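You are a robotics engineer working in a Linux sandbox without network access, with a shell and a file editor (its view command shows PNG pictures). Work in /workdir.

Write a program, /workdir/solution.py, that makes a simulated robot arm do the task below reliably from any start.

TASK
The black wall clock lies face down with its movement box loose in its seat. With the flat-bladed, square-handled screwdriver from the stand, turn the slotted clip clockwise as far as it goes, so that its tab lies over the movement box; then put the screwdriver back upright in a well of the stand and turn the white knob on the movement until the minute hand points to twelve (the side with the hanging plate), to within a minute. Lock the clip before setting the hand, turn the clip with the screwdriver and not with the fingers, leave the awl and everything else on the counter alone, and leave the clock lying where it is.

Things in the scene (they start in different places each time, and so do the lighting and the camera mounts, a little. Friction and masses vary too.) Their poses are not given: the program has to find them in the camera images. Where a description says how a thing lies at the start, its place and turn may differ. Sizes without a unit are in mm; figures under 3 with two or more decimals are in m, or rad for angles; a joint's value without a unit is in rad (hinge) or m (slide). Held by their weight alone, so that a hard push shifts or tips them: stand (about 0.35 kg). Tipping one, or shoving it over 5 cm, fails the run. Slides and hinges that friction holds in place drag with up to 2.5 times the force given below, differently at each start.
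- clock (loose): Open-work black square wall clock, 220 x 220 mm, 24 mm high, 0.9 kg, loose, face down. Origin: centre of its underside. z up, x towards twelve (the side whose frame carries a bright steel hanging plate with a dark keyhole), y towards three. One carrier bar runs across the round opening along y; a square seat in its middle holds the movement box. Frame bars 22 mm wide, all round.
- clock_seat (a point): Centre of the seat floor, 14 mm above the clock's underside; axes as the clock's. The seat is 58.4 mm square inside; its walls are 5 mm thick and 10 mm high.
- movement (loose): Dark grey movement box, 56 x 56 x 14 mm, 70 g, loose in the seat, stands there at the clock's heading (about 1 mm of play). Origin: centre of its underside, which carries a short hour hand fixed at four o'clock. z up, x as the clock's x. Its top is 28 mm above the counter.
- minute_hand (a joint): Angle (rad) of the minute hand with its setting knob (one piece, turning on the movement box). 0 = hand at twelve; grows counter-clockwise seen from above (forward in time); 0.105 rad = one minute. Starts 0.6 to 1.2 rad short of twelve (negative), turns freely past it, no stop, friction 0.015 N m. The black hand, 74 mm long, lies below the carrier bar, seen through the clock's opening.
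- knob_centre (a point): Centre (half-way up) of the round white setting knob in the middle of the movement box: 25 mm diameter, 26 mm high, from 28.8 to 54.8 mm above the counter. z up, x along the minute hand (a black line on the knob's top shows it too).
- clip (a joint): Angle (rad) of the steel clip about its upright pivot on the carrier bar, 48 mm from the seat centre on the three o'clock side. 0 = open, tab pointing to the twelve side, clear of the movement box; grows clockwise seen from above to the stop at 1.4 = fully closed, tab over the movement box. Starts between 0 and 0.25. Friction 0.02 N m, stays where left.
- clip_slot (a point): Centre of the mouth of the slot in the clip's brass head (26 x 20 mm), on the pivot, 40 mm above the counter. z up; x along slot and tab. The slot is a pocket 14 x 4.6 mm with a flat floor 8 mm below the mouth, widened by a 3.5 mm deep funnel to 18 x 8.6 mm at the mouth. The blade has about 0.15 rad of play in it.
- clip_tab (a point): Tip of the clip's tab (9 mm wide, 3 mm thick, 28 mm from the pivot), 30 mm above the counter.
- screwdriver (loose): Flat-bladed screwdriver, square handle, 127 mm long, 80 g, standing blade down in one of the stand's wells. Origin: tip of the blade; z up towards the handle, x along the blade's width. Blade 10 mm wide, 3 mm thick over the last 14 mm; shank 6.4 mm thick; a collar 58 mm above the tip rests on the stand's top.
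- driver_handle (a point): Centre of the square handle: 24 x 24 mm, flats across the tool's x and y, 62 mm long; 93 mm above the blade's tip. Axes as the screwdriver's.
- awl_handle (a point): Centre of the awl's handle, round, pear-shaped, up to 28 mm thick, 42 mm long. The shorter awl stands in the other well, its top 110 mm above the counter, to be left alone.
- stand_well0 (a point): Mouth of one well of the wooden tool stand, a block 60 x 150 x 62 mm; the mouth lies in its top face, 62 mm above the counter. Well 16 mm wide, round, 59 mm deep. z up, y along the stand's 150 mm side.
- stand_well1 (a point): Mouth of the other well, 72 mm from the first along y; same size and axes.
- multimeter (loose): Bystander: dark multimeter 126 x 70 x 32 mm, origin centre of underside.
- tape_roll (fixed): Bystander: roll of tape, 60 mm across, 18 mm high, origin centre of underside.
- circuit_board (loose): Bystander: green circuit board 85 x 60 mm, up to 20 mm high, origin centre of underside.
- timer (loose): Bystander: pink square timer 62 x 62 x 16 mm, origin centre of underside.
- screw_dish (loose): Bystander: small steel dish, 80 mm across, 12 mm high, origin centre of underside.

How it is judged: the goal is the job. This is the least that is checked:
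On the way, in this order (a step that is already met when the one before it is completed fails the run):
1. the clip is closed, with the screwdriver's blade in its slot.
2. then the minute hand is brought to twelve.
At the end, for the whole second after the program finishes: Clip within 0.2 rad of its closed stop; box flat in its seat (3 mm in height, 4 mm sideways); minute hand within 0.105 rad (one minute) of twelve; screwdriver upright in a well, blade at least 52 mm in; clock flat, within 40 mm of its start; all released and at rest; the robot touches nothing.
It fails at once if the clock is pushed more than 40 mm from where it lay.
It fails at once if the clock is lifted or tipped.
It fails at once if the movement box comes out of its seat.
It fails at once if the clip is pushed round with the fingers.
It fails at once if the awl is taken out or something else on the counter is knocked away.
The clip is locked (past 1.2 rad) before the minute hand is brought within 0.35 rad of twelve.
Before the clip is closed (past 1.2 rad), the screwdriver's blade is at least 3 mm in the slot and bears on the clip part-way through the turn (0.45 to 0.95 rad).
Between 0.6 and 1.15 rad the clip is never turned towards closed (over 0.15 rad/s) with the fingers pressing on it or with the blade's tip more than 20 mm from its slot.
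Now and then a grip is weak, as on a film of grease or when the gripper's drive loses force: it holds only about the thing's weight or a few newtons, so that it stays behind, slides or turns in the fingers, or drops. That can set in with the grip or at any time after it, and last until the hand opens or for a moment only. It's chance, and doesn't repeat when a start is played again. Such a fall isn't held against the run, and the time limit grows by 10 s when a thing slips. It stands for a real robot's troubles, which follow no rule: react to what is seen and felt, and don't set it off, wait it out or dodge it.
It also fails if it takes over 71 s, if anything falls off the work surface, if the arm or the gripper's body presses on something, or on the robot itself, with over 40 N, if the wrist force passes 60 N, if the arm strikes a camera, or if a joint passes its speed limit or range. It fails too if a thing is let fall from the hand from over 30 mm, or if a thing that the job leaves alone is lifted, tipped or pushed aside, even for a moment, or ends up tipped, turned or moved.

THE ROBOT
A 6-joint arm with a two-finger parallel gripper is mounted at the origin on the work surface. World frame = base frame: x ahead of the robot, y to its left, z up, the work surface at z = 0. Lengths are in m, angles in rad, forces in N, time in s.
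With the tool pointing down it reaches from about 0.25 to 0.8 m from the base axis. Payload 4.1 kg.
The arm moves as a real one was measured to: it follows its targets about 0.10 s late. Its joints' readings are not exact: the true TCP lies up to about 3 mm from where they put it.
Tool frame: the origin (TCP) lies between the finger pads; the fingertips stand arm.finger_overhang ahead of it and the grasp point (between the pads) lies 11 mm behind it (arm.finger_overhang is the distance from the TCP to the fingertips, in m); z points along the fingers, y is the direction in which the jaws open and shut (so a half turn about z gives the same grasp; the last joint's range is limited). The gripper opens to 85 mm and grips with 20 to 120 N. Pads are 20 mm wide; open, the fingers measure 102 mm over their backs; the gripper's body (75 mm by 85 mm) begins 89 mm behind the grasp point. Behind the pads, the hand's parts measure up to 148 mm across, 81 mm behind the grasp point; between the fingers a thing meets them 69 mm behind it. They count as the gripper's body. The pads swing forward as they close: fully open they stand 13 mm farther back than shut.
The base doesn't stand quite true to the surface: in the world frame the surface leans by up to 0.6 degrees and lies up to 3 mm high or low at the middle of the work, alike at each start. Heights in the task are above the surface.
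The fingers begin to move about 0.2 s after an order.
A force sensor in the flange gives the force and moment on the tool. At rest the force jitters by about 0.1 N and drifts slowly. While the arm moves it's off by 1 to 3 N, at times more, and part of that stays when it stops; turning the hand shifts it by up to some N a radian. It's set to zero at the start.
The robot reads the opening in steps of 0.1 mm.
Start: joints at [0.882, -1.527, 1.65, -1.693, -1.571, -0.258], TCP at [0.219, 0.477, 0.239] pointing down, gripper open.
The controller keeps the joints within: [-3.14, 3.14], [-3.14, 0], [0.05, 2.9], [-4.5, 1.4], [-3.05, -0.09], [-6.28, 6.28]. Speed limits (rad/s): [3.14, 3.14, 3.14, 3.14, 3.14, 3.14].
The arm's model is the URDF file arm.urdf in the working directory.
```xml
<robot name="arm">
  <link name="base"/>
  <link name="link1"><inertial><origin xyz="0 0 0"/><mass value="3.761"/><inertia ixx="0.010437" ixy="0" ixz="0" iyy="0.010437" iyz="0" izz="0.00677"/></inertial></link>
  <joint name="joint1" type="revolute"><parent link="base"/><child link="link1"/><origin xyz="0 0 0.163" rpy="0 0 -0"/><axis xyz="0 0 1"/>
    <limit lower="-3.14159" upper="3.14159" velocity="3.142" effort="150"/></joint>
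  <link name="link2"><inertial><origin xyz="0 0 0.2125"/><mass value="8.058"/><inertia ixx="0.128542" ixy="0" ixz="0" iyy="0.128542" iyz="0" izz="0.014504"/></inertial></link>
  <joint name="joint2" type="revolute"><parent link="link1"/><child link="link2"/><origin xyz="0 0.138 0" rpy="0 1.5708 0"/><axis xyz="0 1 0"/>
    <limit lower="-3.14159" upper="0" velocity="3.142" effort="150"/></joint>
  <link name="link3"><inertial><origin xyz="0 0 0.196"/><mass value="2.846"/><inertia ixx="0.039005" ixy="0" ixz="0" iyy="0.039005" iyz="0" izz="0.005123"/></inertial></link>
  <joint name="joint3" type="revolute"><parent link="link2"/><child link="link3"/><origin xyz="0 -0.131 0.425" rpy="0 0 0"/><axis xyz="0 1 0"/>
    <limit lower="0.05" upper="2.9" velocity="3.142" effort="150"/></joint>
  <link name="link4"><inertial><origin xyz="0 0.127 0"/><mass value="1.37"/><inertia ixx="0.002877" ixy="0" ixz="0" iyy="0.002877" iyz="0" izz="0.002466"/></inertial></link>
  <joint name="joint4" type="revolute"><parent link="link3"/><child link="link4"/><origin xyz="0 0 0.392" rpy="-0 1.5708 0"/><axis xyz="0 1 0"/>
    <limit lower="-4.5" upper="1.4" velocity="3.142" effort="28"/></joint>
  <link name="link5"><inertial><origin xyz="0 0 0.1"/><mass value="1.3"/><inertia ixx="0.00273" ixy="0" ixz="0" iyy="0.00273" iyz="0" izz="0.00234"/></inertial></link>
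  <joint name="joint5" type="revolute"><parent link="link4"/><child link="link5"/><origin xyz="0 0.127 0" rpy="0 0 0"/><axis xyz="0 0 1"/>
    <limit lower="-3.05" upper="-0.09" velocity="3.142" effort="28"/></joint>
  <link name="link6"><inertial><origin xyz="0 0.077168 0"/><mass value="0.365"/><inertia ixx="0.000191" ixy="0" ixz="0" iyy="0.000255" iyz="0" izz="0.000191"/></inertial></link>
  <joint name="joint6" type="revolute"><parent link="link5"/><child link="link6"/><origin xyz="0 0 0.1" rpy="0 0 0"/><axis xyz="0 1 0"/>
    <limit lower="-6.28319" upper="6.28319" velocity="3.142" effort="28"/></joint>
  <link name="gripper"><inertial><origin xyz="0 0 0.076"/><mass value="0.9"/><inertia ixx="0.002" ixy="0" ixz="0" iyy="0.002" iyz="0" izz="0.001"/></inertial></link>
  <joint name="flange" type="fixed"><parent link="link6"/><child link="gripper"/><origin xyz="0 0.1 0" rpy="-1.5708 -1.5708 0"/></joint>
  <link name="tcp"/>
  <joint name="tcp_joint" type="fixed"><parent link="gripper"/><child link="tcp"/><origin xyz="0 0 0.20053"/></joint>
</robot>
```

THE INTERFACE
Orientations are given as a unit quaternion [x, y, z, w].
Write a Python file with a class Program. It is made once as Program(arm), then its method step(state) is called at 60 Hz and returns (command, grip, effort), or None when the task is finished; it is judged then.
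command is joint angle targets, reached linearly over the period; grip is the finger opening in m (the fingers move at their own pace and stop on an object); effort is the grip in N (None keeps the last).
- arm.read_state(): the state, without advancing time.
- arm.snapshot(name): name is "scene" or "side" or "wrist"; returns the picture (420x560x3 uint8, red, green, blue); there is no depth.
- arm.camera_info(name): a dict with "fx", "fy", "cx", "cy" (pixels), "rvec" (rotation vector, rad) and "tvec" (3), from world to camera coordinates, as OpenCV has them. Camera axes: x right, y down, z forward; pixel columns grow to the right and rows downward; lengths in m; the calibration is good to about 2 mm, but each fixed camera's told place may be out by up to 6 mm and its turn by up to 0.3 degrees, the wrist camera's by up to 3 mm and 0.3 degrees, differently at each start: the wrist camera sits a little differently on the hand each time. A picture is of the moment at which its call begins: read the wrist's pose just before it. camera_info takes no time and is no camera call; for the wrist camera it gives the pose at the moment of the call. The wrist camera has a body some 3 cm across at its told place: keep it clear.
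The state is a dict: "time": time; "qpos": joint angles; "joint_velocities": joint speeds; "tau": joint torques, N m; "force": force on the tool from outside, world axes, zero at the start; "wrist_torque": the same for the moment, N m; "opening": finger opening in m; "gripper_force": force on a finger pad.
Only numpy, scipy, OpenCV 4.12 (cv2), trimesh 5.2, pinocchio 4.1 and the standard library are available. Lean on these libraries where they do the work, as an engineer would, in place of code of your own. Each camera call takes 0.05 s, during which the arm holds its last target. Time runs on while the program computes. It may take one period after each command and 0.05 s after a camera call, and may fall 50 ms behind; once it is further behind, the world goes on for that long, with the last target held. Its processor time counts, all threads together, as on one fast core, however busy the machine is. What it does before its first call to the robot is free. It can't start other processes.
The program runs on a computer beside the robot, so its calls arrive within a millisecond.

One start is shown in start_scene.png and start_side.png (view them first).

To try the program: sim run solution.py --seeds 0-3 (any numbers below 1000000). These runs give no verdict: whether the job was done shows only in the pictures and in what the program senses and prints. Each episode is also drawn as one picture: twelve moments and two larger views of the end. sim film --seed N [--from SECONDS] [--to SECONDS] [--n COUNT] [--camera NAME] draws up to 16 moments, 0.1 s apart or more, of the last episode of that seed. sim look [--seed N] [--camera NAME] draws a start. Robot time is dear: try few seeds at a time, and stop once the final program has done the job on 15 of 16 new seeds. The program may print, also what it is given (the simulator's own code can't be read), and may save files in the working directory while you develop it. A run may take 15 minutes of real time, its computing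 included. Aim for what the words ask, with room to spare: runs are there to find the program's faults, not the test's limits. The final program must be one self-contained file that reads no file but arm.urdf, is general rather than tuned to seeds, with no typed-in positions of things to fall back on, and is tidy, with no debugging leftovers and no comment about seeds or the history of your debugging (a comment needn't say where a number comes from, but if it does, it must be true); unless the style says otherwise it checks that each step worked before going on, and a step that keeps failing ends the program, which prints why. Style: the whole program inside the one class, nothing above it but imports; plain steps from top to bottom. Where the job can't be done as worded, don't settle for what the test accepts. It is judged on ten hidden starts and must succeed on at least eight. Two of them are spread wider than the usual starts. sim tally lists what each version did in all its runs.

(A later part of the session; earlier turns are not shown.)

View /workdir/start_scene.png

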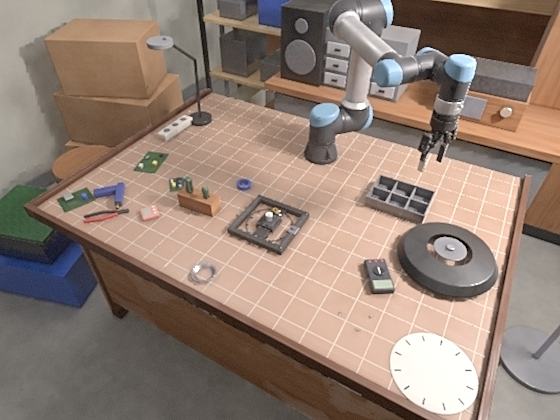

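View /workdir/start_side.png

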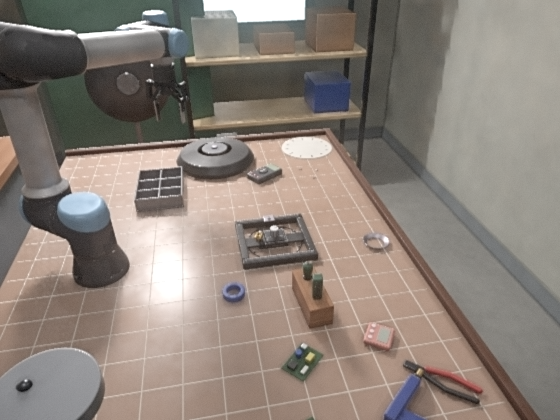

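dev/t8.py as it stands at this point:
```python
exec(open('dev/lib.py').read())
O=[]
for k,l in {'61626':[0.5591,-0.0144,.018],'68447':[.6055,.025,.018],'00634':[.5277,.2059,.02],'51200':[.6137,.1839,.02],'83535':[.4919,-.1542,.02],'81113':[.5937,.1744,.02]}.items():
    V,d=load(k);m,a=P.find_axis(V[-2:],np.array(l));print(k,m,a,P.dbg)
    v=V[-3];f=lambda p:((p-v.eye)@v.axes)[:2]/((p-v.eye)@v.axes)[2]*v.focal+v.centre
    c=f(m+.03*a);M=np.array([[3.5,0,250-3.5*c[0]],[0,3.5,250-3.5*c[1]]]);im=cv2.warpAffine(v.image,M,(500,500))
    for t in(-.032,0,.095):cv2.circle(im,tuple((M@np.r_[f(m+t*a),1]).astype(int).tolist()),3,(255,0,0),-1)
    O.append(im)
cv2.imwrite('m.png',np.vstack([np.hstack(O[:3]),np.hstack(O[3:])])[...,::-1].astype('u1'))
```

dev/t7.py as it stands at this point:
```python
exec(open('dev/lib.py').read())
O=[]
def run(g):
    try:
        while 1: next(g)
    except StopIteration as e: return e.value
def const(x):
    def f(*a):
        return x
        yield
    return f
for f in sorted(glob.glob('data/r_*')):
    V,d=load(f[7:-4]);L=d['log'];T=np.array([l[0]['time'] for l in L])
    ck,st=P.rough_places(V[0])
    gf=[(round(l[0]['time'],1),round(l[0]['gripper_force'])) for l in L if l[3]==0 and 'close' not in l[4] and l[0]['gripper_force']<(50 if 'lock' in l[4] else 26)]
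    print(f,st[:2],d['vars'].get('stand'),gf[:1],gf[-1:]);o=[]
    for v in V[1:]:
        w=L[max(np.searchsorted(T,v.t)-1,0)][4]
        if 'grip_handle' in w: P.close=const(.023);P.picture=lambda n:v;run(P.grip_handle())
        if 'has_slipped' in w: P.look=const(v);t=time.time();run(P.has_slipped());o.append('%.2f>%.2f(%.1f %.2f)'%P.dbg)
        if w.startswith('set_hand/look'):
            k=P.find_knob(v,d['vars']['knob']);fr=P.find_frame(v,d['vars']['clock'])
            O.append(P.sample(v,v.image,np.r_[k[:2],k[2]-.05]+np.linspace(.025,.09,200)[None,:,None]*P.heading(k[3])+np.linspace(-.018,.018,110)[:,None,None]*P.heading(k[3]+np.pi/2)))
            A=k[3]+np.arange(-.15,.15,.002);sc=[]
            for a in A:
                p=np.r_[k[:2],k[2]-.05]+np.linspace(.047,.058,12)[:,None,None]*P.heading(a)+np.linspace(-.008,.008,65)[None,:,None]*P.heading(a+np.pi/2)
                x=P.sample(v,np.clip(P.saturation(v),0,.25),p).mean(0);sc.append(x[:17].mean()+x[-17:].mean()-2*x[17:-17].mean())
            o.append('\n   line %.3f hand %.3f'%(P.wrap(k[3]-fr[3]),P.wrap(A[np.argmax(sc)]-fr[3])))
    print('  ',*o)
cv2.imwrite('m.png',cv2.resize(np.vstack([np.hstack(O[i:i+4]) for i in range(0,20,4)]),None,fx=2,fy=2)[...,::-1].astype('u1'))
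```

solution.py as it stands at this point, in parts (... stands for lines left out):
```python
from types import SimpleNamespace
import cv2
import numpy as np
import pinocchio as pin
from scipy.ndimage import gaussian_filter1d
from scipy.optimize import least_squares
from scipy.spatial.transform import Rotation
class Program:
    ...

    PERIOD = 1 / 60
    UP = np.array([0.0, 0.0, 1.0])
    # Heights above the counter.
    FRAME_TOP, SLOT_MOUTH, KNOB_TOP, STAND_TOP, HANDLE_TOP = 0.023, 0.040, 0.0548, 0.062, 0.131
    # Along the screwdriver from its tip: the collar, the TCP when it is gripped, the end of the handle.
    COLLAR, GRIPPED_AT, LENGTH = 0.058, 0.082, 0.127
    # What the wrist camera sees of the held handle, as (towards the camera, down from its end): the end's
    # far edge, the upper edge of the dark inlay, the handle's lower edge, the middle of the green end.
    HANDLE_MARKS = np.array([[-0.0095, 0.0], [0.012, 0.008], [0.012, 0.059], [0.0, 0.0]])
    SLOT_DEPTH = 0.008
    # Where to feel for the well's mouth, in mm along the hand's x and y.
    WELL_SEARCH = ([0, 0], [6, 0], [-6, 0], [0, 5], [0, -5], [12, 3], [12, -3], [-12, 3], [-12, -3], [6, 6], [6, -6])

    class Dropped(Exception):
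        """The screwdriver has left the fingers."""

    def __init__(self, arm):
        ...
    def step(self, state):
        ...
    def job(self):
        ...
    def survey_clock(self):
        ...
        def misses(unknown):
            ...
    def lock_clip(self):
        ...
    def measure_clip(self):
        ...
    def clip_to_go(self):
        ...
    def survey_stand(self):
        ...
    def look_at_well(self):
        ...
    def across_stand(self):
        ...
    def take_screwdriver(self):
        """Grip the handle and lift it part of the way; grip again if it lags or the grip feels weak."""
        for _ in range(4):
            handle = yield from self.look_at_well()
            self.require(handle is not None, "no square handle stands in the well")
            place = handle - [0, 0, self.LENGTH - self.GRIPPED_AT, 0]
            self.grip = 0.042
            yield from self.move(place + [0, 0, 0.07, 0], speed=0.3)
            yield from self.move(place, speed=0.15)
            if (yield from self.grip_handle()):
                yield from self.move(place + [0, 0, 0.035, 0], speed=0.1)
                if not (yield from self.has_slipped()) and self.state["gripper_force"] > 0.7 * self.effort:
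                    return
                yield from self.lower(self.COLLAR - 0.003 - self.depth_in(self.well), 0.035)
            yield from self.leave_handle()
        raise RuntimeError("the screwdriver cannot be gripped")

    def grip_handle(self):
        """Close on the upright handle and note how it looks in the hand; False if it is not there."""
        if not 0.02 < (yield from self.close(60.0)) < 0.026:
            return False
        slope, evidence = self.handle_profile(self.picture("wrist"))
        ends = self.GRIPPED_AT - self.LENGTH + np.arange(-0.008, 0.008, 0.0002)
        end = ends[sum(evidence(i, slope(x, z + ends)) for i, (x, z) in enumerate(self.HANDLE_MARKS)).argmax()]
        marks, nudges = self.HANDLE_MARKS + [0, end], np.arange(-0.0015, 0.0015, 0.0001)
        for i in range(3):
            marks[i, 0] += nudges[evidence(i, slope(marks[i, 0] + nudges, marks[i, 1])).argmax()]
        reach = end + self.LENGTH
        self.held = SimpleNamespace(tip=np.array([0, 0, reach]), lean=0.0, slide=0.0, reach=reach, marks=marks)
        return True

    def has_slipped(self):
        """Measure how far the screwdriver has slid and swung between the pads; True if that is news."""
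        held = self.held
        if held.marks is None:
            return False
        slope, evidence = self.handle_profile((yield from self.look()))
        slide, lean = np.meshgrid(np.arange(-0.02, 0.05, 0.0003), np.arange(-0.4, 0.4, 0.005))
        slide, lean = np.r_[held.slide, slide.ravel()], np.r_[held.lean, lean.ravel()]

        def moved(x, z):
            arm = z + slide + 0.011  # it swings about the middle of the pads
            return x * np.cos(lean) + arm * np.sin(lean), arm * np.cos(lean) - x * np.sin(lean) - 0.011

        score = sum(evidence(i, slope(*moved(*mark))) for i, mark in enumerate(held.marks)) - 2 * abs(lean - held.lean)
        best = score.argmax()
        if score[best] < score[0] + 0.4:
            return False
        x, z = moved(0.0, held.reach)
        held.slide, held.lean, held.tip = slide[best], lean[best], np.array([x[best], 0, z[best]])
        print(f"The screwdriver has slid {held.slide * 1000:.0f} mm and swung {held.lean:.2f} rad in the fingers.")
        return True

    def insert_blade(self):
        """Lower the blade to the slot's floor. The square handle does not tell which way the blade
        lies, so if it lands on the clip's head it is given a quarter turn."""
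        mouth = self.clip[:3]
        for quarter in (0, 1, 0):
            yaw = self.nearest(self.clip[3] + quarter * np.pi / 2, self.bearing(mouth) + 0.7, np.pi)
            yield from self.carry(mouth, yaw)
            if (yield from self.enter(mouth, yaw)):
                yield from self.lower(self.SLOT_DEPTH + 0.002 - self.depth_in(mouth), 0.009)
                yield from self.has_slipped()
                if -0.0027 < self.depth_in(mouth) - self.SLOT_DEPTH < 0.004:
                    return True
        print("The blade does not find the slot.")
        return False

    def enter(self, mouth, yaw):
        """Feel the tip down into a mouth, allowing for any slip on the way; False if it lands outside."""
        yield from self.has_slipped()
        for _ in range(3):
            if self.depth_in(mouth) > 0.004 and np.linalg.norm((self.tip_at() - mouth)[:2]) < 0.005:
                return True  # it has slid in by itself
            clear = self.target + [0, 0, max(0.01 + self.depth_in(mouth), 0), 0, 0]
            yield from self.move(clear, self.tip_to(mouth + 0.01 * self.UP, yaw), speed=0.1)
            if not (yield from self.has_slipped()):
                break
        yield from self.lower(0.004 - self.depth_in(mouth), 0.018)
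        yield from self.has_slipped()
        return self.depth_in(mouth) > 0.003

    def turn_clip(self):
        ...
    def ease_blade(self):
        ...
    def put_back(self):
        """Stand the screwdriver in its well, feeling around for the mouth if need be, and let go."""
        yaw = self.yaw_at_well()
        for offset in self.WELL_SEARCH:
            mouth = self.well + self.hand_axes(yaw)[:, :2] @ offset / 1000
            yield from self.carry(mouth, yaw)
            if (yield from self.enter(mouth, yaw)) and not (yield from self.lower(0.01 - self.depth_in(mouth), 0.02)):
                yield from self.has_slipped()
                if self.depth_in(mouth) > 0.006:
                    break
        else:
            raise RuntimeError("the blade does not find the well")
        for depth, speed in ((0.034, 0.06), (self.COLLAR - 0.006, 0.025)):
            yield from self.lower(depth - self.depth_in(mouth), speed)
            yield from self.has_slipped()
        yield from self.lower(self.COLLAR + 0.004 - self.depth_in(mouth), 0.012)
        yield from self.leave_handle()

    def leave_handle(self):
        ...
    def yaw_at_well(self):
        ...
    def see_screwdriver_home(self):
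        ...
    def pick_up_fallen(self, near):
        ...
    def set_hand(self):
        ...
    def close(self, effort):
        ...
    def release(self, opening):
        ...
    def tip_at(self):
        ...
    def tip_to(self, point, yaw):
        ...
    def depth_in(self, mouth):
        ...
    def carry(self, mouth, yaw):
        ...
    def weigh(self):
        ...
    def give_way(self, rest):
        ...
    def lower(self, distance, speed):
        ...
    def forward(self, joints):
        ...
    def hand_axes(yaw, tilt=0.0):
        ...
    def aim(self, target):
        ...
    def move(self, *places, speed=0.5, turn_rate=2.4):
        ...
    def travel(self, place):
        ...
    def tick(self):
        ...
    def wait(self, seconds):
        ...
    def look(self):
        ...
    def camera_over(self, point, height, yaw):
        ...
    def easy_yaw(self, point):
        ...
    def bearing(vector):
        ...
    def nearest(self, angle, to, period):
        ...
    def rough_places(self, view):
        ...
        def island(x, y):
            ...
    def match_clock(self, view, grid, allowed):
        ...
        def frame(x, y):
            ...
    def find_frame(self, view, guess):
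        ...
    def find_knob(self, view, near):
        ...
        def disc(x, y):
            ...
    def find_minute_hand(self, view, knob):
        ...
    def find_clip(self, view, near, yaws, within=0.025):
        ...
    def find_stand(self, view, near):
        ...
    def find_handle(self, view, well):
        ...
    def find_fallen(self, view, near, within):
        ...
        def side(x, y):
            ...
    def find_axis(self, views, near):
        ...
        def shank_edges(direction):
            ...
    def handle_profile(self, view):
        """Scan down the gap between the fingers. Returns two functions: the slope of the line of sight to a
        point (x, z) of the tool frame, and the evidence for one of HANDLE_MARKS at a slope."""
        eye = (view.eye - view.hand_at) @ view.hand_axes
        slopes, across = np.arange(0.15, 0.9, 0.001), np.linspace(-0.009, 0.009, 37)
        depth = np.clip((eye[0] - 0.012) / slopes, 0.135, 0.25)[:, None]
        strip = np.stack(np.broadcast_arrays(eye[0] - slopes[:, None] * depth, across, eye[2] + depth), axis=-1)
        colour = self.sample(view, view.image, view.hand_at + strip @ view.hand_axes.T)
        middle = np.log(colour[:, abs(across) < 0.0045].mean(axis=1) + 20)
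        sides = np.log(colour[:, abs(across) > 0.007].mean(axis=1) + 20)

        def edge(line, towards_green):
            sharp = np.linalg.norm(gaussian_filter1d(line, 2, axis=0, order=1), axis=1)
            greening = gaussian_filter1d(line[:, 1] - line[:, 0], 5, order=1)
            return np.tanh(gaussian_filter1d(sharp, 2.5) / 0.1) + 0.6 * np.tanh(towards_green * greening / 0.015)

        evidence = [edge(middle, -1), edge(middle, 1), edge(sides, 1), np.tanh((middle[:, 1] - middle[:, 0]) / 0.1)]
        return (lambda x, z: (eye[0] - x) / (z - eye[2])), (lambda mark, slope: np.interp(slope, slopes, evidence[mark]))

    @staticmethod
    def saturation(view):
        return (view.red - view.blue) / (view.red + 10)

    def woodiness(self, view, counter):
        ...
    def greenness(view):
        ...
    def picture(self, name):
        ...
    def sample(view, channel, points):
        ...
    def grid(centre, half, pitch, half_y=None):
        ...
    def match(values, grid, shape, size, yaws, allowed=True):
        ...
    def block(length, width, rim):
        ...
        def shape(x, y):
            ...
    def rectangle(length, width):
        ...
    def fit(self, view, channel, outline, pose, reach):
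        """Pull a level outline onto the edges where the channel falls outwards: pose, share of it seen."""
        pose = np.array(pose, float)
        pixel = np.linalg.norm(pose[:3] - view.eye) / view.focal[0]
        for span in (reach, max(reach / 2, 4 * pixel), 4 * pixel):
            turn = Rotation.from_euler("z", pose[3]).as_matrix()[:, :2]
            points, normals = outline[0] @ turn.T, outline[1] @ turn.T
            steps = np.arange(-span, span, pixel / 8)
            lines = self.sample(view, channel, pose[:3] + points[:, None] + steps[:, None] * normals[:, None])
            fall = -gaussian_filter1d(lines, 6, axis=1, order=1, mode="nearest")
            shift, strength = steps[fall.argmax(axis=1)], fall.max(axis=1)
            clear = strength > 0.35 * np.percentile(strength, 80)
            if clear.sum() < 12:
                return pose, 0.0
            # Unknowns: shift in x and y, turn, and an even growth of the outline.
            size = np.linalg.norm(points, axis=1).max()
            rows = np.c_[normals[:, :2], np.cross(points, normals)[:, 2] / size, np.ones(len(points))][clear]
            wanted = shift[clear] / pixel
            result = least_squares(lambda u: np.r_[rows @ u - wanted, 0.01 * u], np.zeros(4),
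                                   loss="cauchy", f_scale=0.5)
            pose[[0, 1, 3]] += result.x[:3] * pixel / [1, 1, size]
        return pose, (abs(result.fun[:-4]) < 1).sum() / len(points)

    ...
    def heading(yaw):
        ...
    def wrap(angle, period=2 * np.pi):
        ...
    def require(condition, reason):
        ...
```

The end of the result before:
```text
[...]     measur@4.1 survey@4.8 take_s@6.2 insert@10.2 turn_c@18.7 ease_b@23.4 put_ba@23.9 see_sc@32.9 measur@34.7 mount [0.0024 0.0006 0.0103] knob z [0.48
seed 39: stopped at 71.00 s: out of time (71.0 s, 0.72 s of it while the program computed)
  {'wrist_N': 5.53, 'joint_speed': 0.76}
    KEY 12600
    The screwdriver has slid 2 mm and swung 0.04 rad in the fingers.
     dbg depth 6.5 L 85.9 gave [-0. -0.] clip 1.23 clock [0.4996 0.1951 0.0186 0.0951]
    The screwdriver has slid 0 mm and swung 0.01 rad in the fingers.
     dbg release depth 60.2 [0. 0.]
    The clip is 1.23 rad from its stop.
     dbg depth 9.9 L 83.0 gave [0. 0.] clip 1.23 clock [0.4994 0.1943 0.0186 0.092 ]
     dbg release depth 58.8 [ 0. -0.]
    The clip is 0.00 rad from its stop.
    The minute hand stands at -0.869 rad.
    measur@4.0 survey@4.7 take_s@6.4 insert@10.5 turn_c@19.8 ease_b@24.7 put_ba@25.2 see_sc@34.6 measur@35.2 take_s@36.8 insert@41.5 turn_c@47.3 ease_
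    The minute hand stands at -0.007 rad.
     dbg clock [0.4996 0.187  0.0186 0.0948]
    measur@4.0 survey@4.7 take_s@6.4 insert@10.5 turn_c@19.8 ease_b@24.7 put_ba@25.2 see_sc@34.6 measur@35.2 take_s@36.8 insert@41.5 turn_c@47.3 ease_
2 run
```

```bash
cd /workdir; cat > dev/t9.py <<'E'
exec(open('dev/lib.py').read())
V,d=load('12600');L=d['log'];T=np.array([l[0]['time'] for l in L]);X=d['vars']
for i,v in enumerate(V[1:],1):
    w=L[max(np.searchsorted(T,v.t)-1,0)][4]
    if 'measure' in w or 'set_hand' in w: print(i,v.t,w,P.fit(v,-np.minimum(v.red,170),P.rectangle(.22,.22),np.array([.4996,.1951,.0186,.095]),.012),P.find_knob(v,X['knob']))
print([(round(a[0]['time'],1),round((a[1][2]-X['clip'][2])*1e3,1),round(a[1][3],2),a[4][-22:]) for a,b in zip(L,L[1:]) if 'insert' in a[4] and 'lower' in a[4] and 'lower' not in b[4]])
o=[]
for k in('12600','51570'):
    V,d=load(k);o.append(np.hstack([cv2.resize(v.image[190:360,250:320],None,fx=2.4,fy=2.4,interpolation=cv2.INTER_CUBIC) for v in V[7:17]]))
    for v in V[7:12]:
        sl,ev=P.handle_profile(v);s=np.arange(.33,.4,.003);print((ev(2,s)*10).round().astype(int))
V,d=load('12600');o.append(np.hstack([v.image for v in V[-3:]]))
cv2.imwrite('m.png',np.vstack(o)[...,::-1].clip(0,255).astype('u1'))
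E
python3 dev/t9.py
```

View /workdir/m.png

```text
4 4.7 lock_clip/measure_clip/look/wait/tick (array([0.4996, 0.1951, 0.0186, 0.0951]), 0.5583333333333333) [0.4985 0.195  0.0504 5.4725]
25 36.8333 lock_clip/measure_clip/look/wait/tick (array([0.4994, 0.1943, 0.0186, 0.092 ]), 0.575) [0.4986 0.1948 0.0504 5.4594]
41 64.9083 lock_clip/measure_clip/look/wait/tick (array([0.4994, 0.1942, 0.0186, 0.0916]), 0.5416666666666666) [0.4985 0.1947 0.0504 5.4716]
42 65.975 set_hand/look/wait/tick (array([0.4996, 0.1922, 0.0186, 0.0891]), 0.3333333333333333) [0.4984 0.1947 0.0504 5.4919]
43 70.875 set_hand/look/wait/tick (array([0.4989, 0.1943, 0.0186, 0.094 ]), 0.3333333333333333) [0.4986 0.1949 0.0504 0.0619]
[(15.0, 80.3, -0.24, 'blade/enter/lower/tick'), (15.6, 78.8, -0.24, 'nsert_blade/lower/tick'), (18.8, 81.9, 1.33, 'blade/enter/lower/tick'), (19.7, 78.6, 1.33, 'nsert_blade/lower/tick'), (46.1, 78.9, -0.24, 'blade/enter/lower/tick'), (47.2, 73.1, -0.24, 'nsert_blade/lower/tick')]
[1 1 1 2 4 5 7 8 8 7 6 4 3 1 1 1 1 1 1 1 1 1 1 0]
[1 1 1 2 4 6 7 8 9 7 6 4 2 1 1 1 1 0 0 0 0 0 0 0]
[ 2  3  4  2  1  2  5  9 10  7  4  2  1  1  1  0  0  1  1  0  0  0  0  0]
[2 3 5 6 5 3 1 1 1 1 1 1 0 0 0 0 0 1 0 0 0 0 1 1]
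[2 2 2 2 2 3 5 7 7 4 2 1 1 0 0 0 0 0 0 1 1 0 0 1]
[0 1 1 1 2 2 2 2 4 5 6 7 7 7 6 5 5 4 3 2 1 1 1 1]
[1 2 3 3 2 1 2 3 5 7 9 9 8 6 5 3 2 1 0 0 0 0 0 1]
[ 1  1  1  0  1  4  9 10  9  9  9  9  8  5  3  2  1  1  1  1  1  1  1  1]
[3 1 1 5 9 8 6 4 4 4 5 6 6 5 4 2 1 1 0 0 0 0 0 0]
[ 6  8  9  7  4  3  3  3  3  7 12 12  9  5  3  2  1  1  0  0  0  0  0  0]
```

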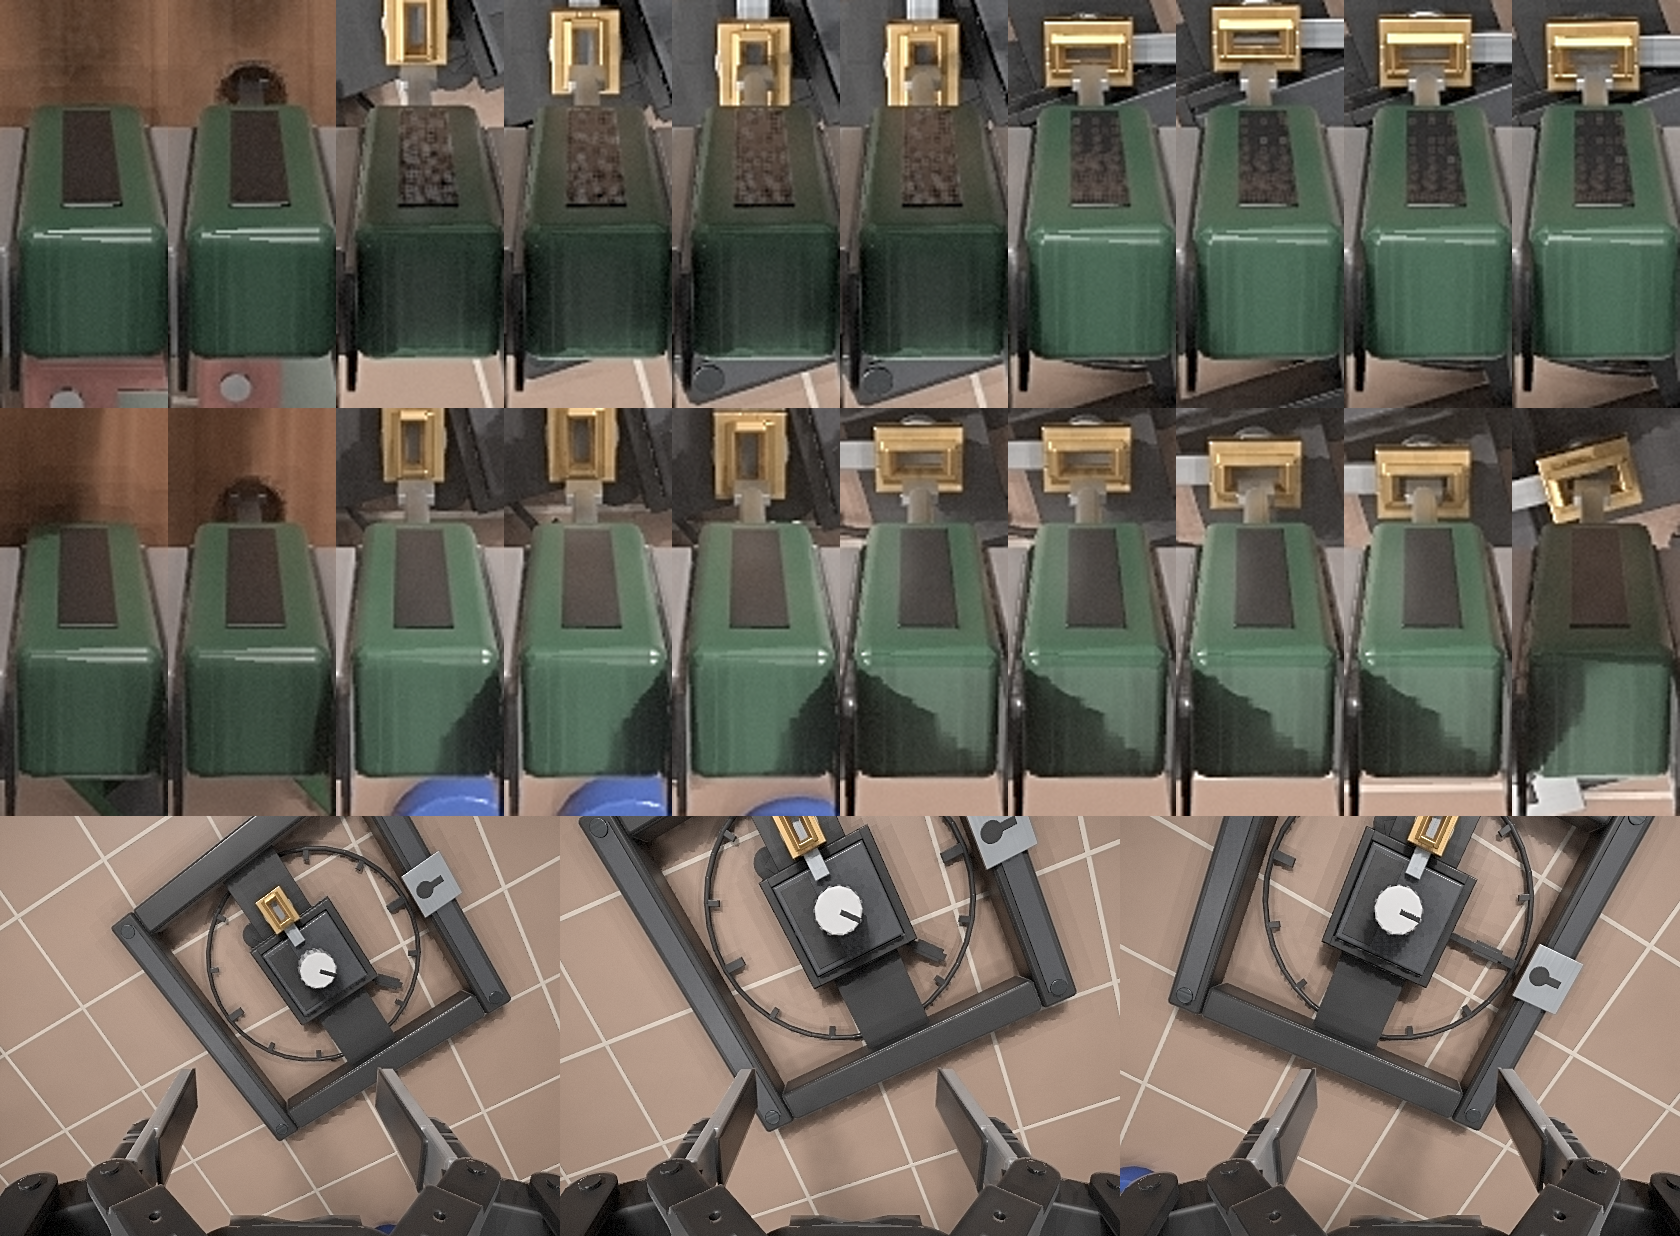

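```bash
cd /workdir; python3 - <<'E'
exec(open('dev/ed.py').read())
between("    # What the wrist camera sees","    SLOT_DEPTH","""    # What the wrist camera sees of the held handle, as (towards the camera, down from its end): the middle
    # and the far edge of the green end, the upper and lower edges of the dark inlay, the handle's lower edge.
    HANDLE_MARKS = np.array([[0.0, 0.0], [-0.0095, 0.0], [0.012, 0.008], [0.012, 0.0548], [0.012, 0.059]])
""")
rep("""        evidence = [edge(middle, -1), edge(middle, 1), edge(sides, 1), np.tanh((middle[:, 1] - middle[:, 0]) / 0.1)]
""","""        green = np.tanh((middle[:, 1] - middle[:, 0]) / 0.1)
        evidence = [green, edge(middle, -1), edge(middle, 1), edge(middle, -1), edge(sides, 1)]
""")
rep("        for i in range(3):\n            marks","        for i in range(1, len(marks)):\n            marks")
rep("enumerate(self.HANDLE_MARKS)).argmax()","enumerate(self.HANDLE_MARKS[:3])).argmax()")
between("        score = sum(evidence(i, slope(*moved","        x, z = moved(0.0","""        seen = np.array([evidence(i, slope(*moved(*mark))) for i, mark in enumerate(held.marks)])
        swing = abs(lean - held.lean)
        best = (seen.sum(axis=0) - swing - np.minimum(10 * swing, 0.4)).argmax()
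        # The marks at the upper end decide; the lower ones are easily mistaken for edges behind them.
        if seen[:3, best].sum() < seen[:3, 0].sum() + 0.5:
            return False
""")
rep("0.01 * u], np.zeros(4),\n                                   loss","[0.01, 0.01, 0.01, 0.5] * u],\n                                   np.zeros(4), loss")
rep("def enter(self, mouth, yaw):","def enter(self, mouth, yaw, depth):")
rep("Feel the tip down into a mouth,","Feel the tip down to a depth in a mouth,")
rep("self.lower(0.004 - self.depth_in(mouth), 0.018)","self.lower(depth - self.depth_in(mouth), 0.018)")
rep("self.depth_in(mouth) > 0.003","self.depth_in(mouth) > 0.7 * depth")
rep("self.depth_in(mouth) > 0.004 and","self.depth_in(mouth) > depth and")
between("            if (yield from self.enter(mouth, yaw)) and not","        else:","            if (yield from self.enter(mouth, yaw, 0.008)):\n                break\n")
rep("self.enter(mouth, yaw))","self.enter(mouth, yaw, 0.004))")
save()
E
cat > dev/t10.py <<'E'
exec(open('dev/lib.py').read())
import io,contextlib
def run(g):
    try:
        while 1: next(g)
    except StopIteration as e: return e.value
def const(x):
    def f(*a):
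        return x
        yield
    return f
n=0
for f in sorted(glob.glob('data/r_*'),key=os.path.getmtime):
    V,d=load(f[7:-4]);L=d['log'];T=np.array([l[0]['time'] for l in L]);o=[]
    for v in V[1:]:
        w=L[max(np.searchsorted(T,v.t)-1,0)][4]
        if 'grip_handle' in w: P.close=const(.023);P.picture=lambda n:v;run(P.grip_handle());o.append('L%.1f'%(P.held.reach*1e3))
        if 'has_slipped' in w:
            P.look=const(v);n+=1
            with contextlib.redirect_stdout(io.StringIO()):r=run(P.has_slipped())
            o.append('(%.1f %.2f)'%(P.held.slide*1e3,P.held.lean) if r else '.')
    z=[l[1][2] for l in L if 'turn_clip' in l[4]]
    print(f[7:-4],''.join(o),'depth %.1f'%((d['vars']['clip'][2]-z[0]+P.held.reach)*1e3) if z else '')
print(n)
E
python3 dev/t10.py
```

```text
12681 L81.8.......... depth 7.9
44891 L81.6.......... depth 8.0
22517 L80.2.......... depth 7.3
15583 L82.4.......... depth 9.2
58007 L83.6.......... depth 9.5
67796 L83.2.......... depth 9.0
39324 L82.2.L82.4.......... depth 8.5
35084 L80.8.L80.8.......... depth 8.2
03282 L82.0.......... depth 7.4
85058 L82.4...(-2.6 0.00)...... depth 11.2
51200 L80.2. 
00634 L80.6.L81.2.......... depth 8.1
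83535 L81.2. 
61626 L83.8.L83.8.......... depth 10.0
68447 L83.2.L83.8.......... depth 10.0
81113 L82.6. 
38963 L82.0.(-0.8 -0.18)...(1.6 -0.18).... depth 6.6
01415 L81.0.(-0.8 -0.19)...(-4.1 -0.19)........ depth 6.2
96985 L82.2(2.8 0.00)L82.2.(7.6 0.10)... depth 0.8
49397 L82.4.L82.4.(7.6 0.10)(25.0 0.12)..(2.2 0.01).... depth -15.8
03435 L82.4.(-0.5 -0.19)...(7.9 0.01).... depth 7.4
09051 L81.0.(-0.8 -0.20)... depth 6.4
27895 L81.2.......... depth 7.6
29595 L82.8.......... depth 8.6
38669 L83.0.......... depth 8.3
39050 L81.0.......... depth 7.8
13610 L80.8.......... depth 7.4
88507 L81.8.......... depth 7.7
17114 L82.4.......... depth 8.7
97536 L82.6...(7.0 0.02)......L82.8.......... depth 8.5
36590 L80.2.(5.8 0.01)........ depth 2.1
94791 L81.6.......... depth 8.8
86710 L83.0.......... depth 8.4
17345 L83.2.......... depth 8.2
45132 L80.4.(35.5 0.00)....(37.6 0.01)..... depth -27.2
61732 L81.4.(34.6 0.00)....(39.7 0.01)..... depth -27.5
00913 L81.8.(20.2 0.10)....(26.5 0.10)..... depth -12.7
20752 L81.8.(34.9 0.00)....(39.4 0.01)..... depth -25.2
51570 L84.2............... depth 8.9
12600 L84.4................L83.0............ depth 3.5
415
```

```bash
cd /workdir; grep -n "dbg\|seed" solution.py; awk 'length>120{print FNR}' solution.py; sim run solution.py --seeds 1000-1007 | grep -v "printed:" | sed 's/peaks.*limit): //'
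```

```text
687
seed 1000: ran (36.66 s, 0.39 s of it while the program computed)
  {'wrist_N': 7.48, 'joint_speed': 0.77}
    The clip is -0.00 rad from its stop.
    The minute hand stands at -1.022 rad.
    The minute hand stands at 0.022 rad.
seed 1001: ran (40.53 s, 0.38 s of it while the program computed)
  {'wrist_N': 7.22, 'joint_speed': 0.77}
    The clip is 0.00 rad from its stop.
    The minute hand stands at -1.068 rad.
    The minute hand stands at -0.001 rad.
seed 1002: ran (38.92 s, 0.35 s of it while the program computed)
  {'wrist_N': 6.92, 'joint_speed': 0.79}
    The clip is -0.00 rad from its stop.
    The minute hand stands at -0.681 rad.
    The minute hand stands at 0.010 rad.
seed 1003: ran (36.65 s, 0.38 s of it while the program computed)
  {'wrist_N': 6.86, 'joint_speed': 0.79}
    The clip is -0.01 rad from its stop.
    The minute hand stands at -1.021 rad.
    The minute hand stands at 0.030 rad.
seed 1004: ran (38.09 s, 0.39 s of it while the program computed)
  {'wrist_N': 6.01, 'joint_speed': 0.76}
    The clip is -0.00 rad from its stop.
    The minute hand stands at -0.887 rad.
    The minute hand stands at 0.008 rad.
seed 1005: ran (38.25 s, 0.38 s of it while the program computed)
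  {'wrist_N': 5.44, 'joint_speed': 0.78}
    The clip is 0.00 rad from its stop.
    The minute hand stands at -0.965 rad.
    The minute hand stands at 0.013 rad.
seed 1006: ran (41.23 s, 0.38 s of it while the program computed)
  {'wrist_N': 6.8, 'joint_speed': 0.77}
    The clip is 0.00 rad from its stop.
    The minute hand stands at -0.759 rad.
    The minute hand stands at 0.002 rad.
seed 1007: ran (37.62 s, 0.37 s of it while the program computed)
  {'wrist_N': 7.75, 'joint_speed': 0.78}
    The clip is 0.00 rad from its stop.
    The minute hand stands at -0.846 rad.
    The minute hand stands at 0.001 rad.
seed 1000 drawn, picture: /workdir/pics/film_79_1000.png
seed 1001 drawn, picture: /workdir/pics/film_79_1001.png
seed 1002 drawn, picture: /workdir/pics/film_79_1002.png
seed 1003 drawn, picture: /workdir/pics/film_79_1003.png
seed 1004 drawn, picture: /workdir/pics/film_79_1004.png
seed 1005 drawn, picture: /workdir/pics/film_79_1005.png
seed 1006 drawn, picture: /workdir/pics/film_79_1006.png
seed 1007 drawn, picture: /workdir/pics/film_79_1007.png
8 run
```

```bash
cd /workdir; sim run solution.py --seeds 1008-1015 | grep -v "printed:" | sed 's/peaks.*limit): //'
```

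View /workdir/pics/film_79_1003.png

```text
seed 1008: ran (39.95 s, 0.4 s of it while the program computed)
  {'wrist_N': 8.67, 'joint_speed': 0.77}
    The clip is -0.00 rad from its stop.
    The minute hand stands at -1.096 rad.
    The minute hand stands at -0.006 rad.
seed 1009: ran (39.24 s, 0.42 s of it while the program computed)
  {'wrist_N': 5.82, 'joint_speed': 0.77}
    The clip is 0.00 rad from its stop.
    The minute hand stands at -0.684 rad.
    The minute hand stands at -0.006 rad.
seed 1010: ran (38.28 s, 0.42 s of it while the program computed)
  {'wrist_N': 5.91, 'joint_speed': 0.76}
    The clip is -0.00 rad from its stop.
    The minute hand stands at -0.856 rad.
    The minute hand stands at 0.015 rad.
seed 1011: ran (39.2 s, 0.42 s of it while the program computed)
  {'wrist_N': 6.57, 'joint_speed': 0.79}
    The clip is 0.00 rad from its stop.
    The minute hand stands at -0.872 rad.
    The minute hand stands at 0.009 rad.
seed 1012: ran (38.22 s, 0.35 s of it while the program computed)
  {'wrist_N': 7.67, 'joint_speed': 0.79}
    The clip is -0.00 rad from its stop.
    The minute hand stands at -1.122 rad.
    The minute hand stands at 0.000 rad.
seed 1013: ran (38.63 s, 0.37 s of it while the program computed)
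  {'wrist_N': 7.34, 'joint_speed': 0.76}
    The clip is -0.00 rad from its stop.
    The minute hand stands at -0.785 rad.
    The minute hand stands at 0.023 rad.
seed 1014: ran (38.93 s, 0.38 s of it while the program computed)
  {'wrist_N': 7.48, 'joint_speed': 0.76}
    The clip is 0.00 rad from its stop.
    The minute hand stands at -0.879 rad.
    The minute hand stands at 0.014 rad.
seed 1015: ran (37.78 s, 0.4 s of it while the program computed)
  {'wrist_N': 9.55, 'joint_speed': 0.83}
    The clip is -0.00 rad from its stop.
    The minute hand stands at -1.080 rad.
    The minute hand stands at -0.011 rad.
seed 1008 drawn, picture: /workdir/pics/film_87_1008.png
seed 1009 drawn, picture: /workdir/pics/film_87_1009.png
seed 1010 drawn, picture: /workdir/pics/film_87_1010.png
seed 1011 drawn, picture: /workdir/pics/film_87_1011.png
seed 1012 drawn, picture: /workdir/pics/film_87_1012.png
seed 1013 drawn, picture: /workdir/pics/film_87_1013.png
seed 1014 drawn, picture: /workdir/pics/film_87_1014.png
seed 1015 drawn, picture: /workdir/pics/film_87_1015.png
8 run
```

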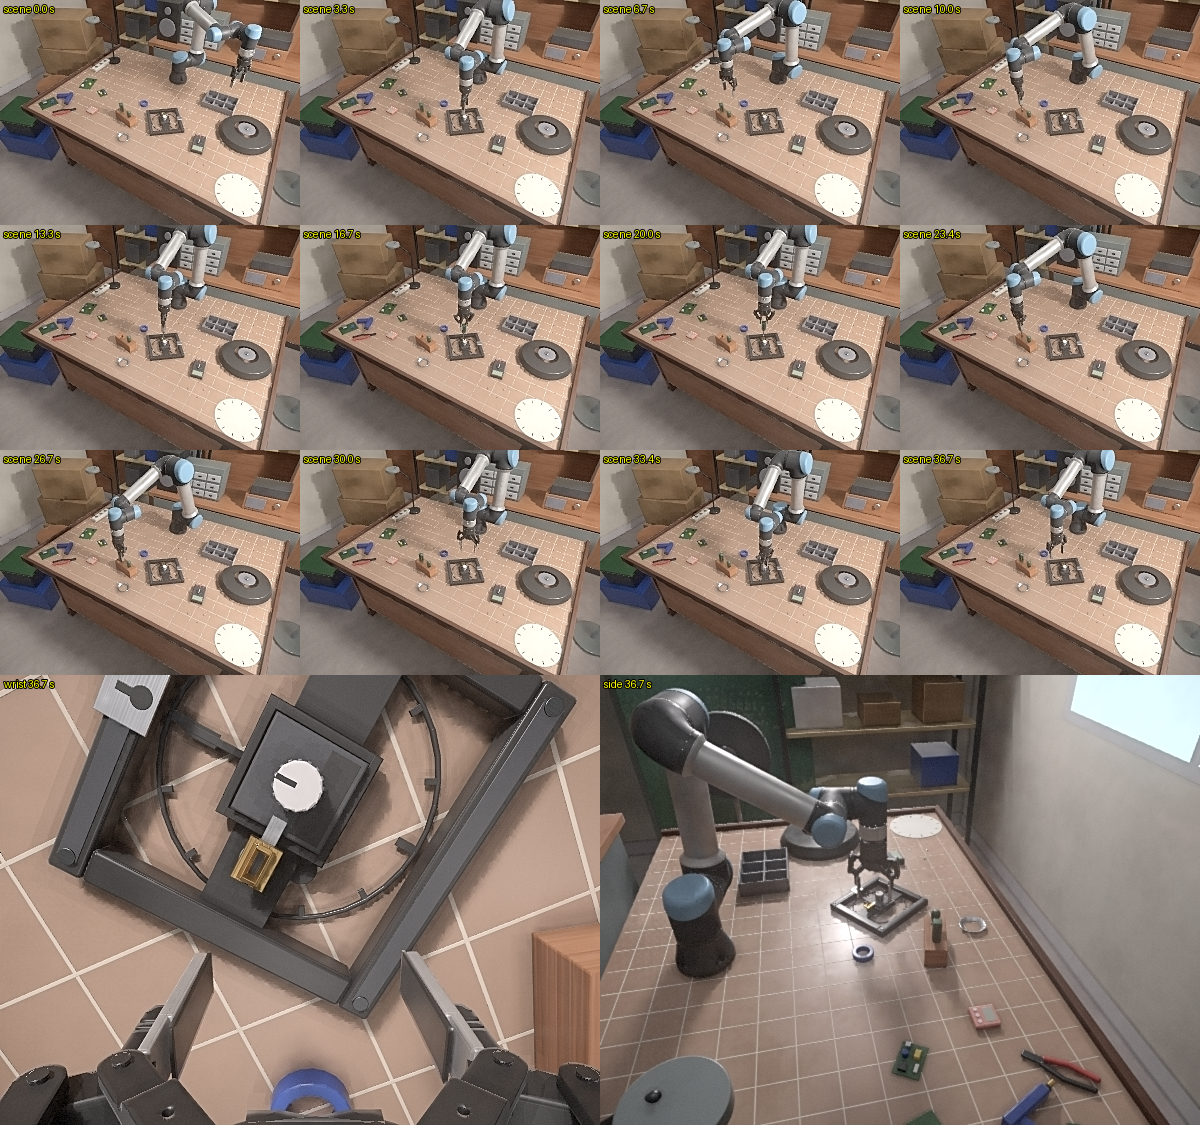

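```bash
cd /workdir; python3 -c "
import cv2,glob,numpy as np
I=[cv2.imread(glob.glob(f'pics/film_*_{s}.png')[0]) for s in range(1000,1016)]
T=[np.vstack([cv2.resize(i[675:1050,:600],(440,275)),np.hstack([cv2.resize(c,(220,130),interpolation=cv2.INTER_CUBIC) for c in(i[80:170,70:222],i[530:620,970:1122])])]) for i in I]
cv2.imwrite('m.png',np.vstack([np.hstack(T[k:k+4]) for k in range(0,16,4)]))"; sim tally | tail -25 | cut -c1-220
```

View /workdir/m.png

```text
versions 1-2: 12 runs
version 3, dev/run.py: 4 runs, on seeds 0-3; peak wrist force 67 N, highest fall 0 mm, largest shift of a thing to be left alone 0 mm
version 4, dev/run.py: 4 runs, on seeds 0-3; peak wrist force 3 N, highest fall 0 mm, largest shift of a thing to be left alone 0 mm
version 5, dev/run.py: 4 runs, on seeds 0-3; peak wrist force 6 N, highest fall 0 mm, largest shift of a thing to be left alone 0 mm
version 6, dev/run.py: 8 runs, on seeds 4-11; peak wrist force 10 N, highest fall 0 mm, largest shift of a thing to be left alone 0 mm
version 7, dev/run.py: 6 runs, on seeds 10-15; peak wrist force 4 N, highest fall 113 mm, largest shift of a thing to be left alone 0 mm
version 8, dev/run.py: 6 runs, on seeds 10-15; peak wrist force 12 N, highest fall 156 mm, largest shift of a thing to be left alone 34 mm
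version 9, dev/run.py: 3 runs, on seeds 10-11,15; peak wrist force 10 N, highest fall 113 mm, largest shift of a thing to be left alone 0 mm
version 10, dev/run.py: 6 runs, on seeds 16-21; peak wrist force 11 N, highest fall 94 mm, largest shift of a thing to be left alone 1 mm
version 11, dev/run.py: 12 runs, on seeds 22-33; peak wrist force 9 N, highest fall 0 mm, largest shift of a thing to be left alone 0 mm
version 12, dev/run.py: 4 runs, on seeds 34-37; peak wrist force 8 N, highest fall 6 mm, largest shift of a thing to be left alone 0 mm
version 13, dev/run.py: 2 runs, on seeds 38-39; peak wrist force 7 N, highest fall 0 mm, largest shift of a thing to be left alone 0 mm
version 14, solution.py as it stands: 16 runs, on seeds 1000-1015; peak wrist force 10 N, highest fall 0 mm, largest shift of a thing to be left alone 0 mm
```

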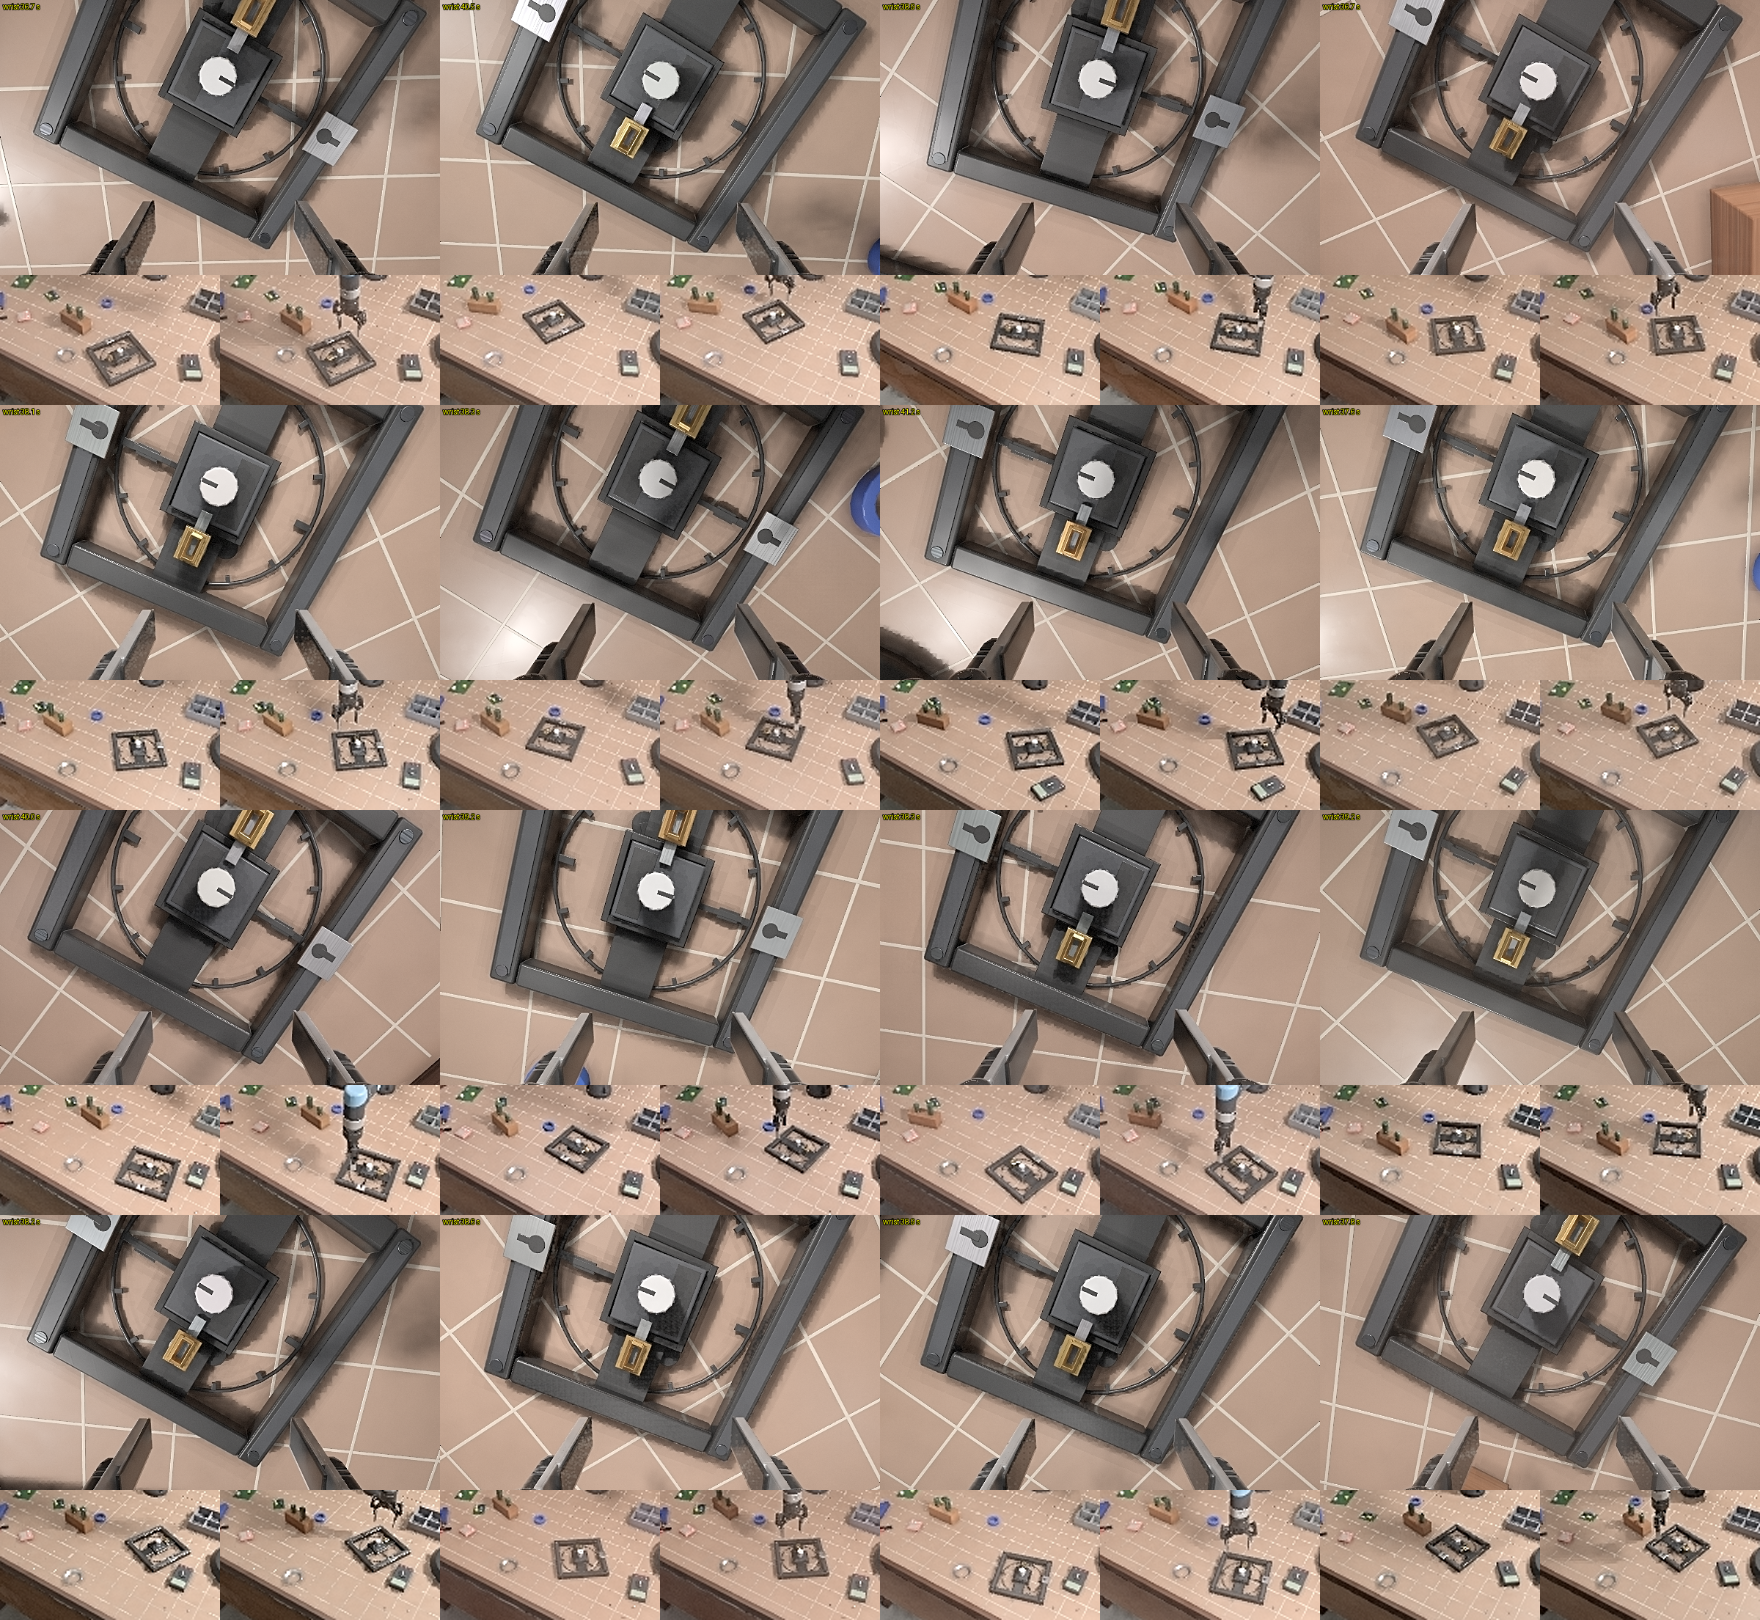

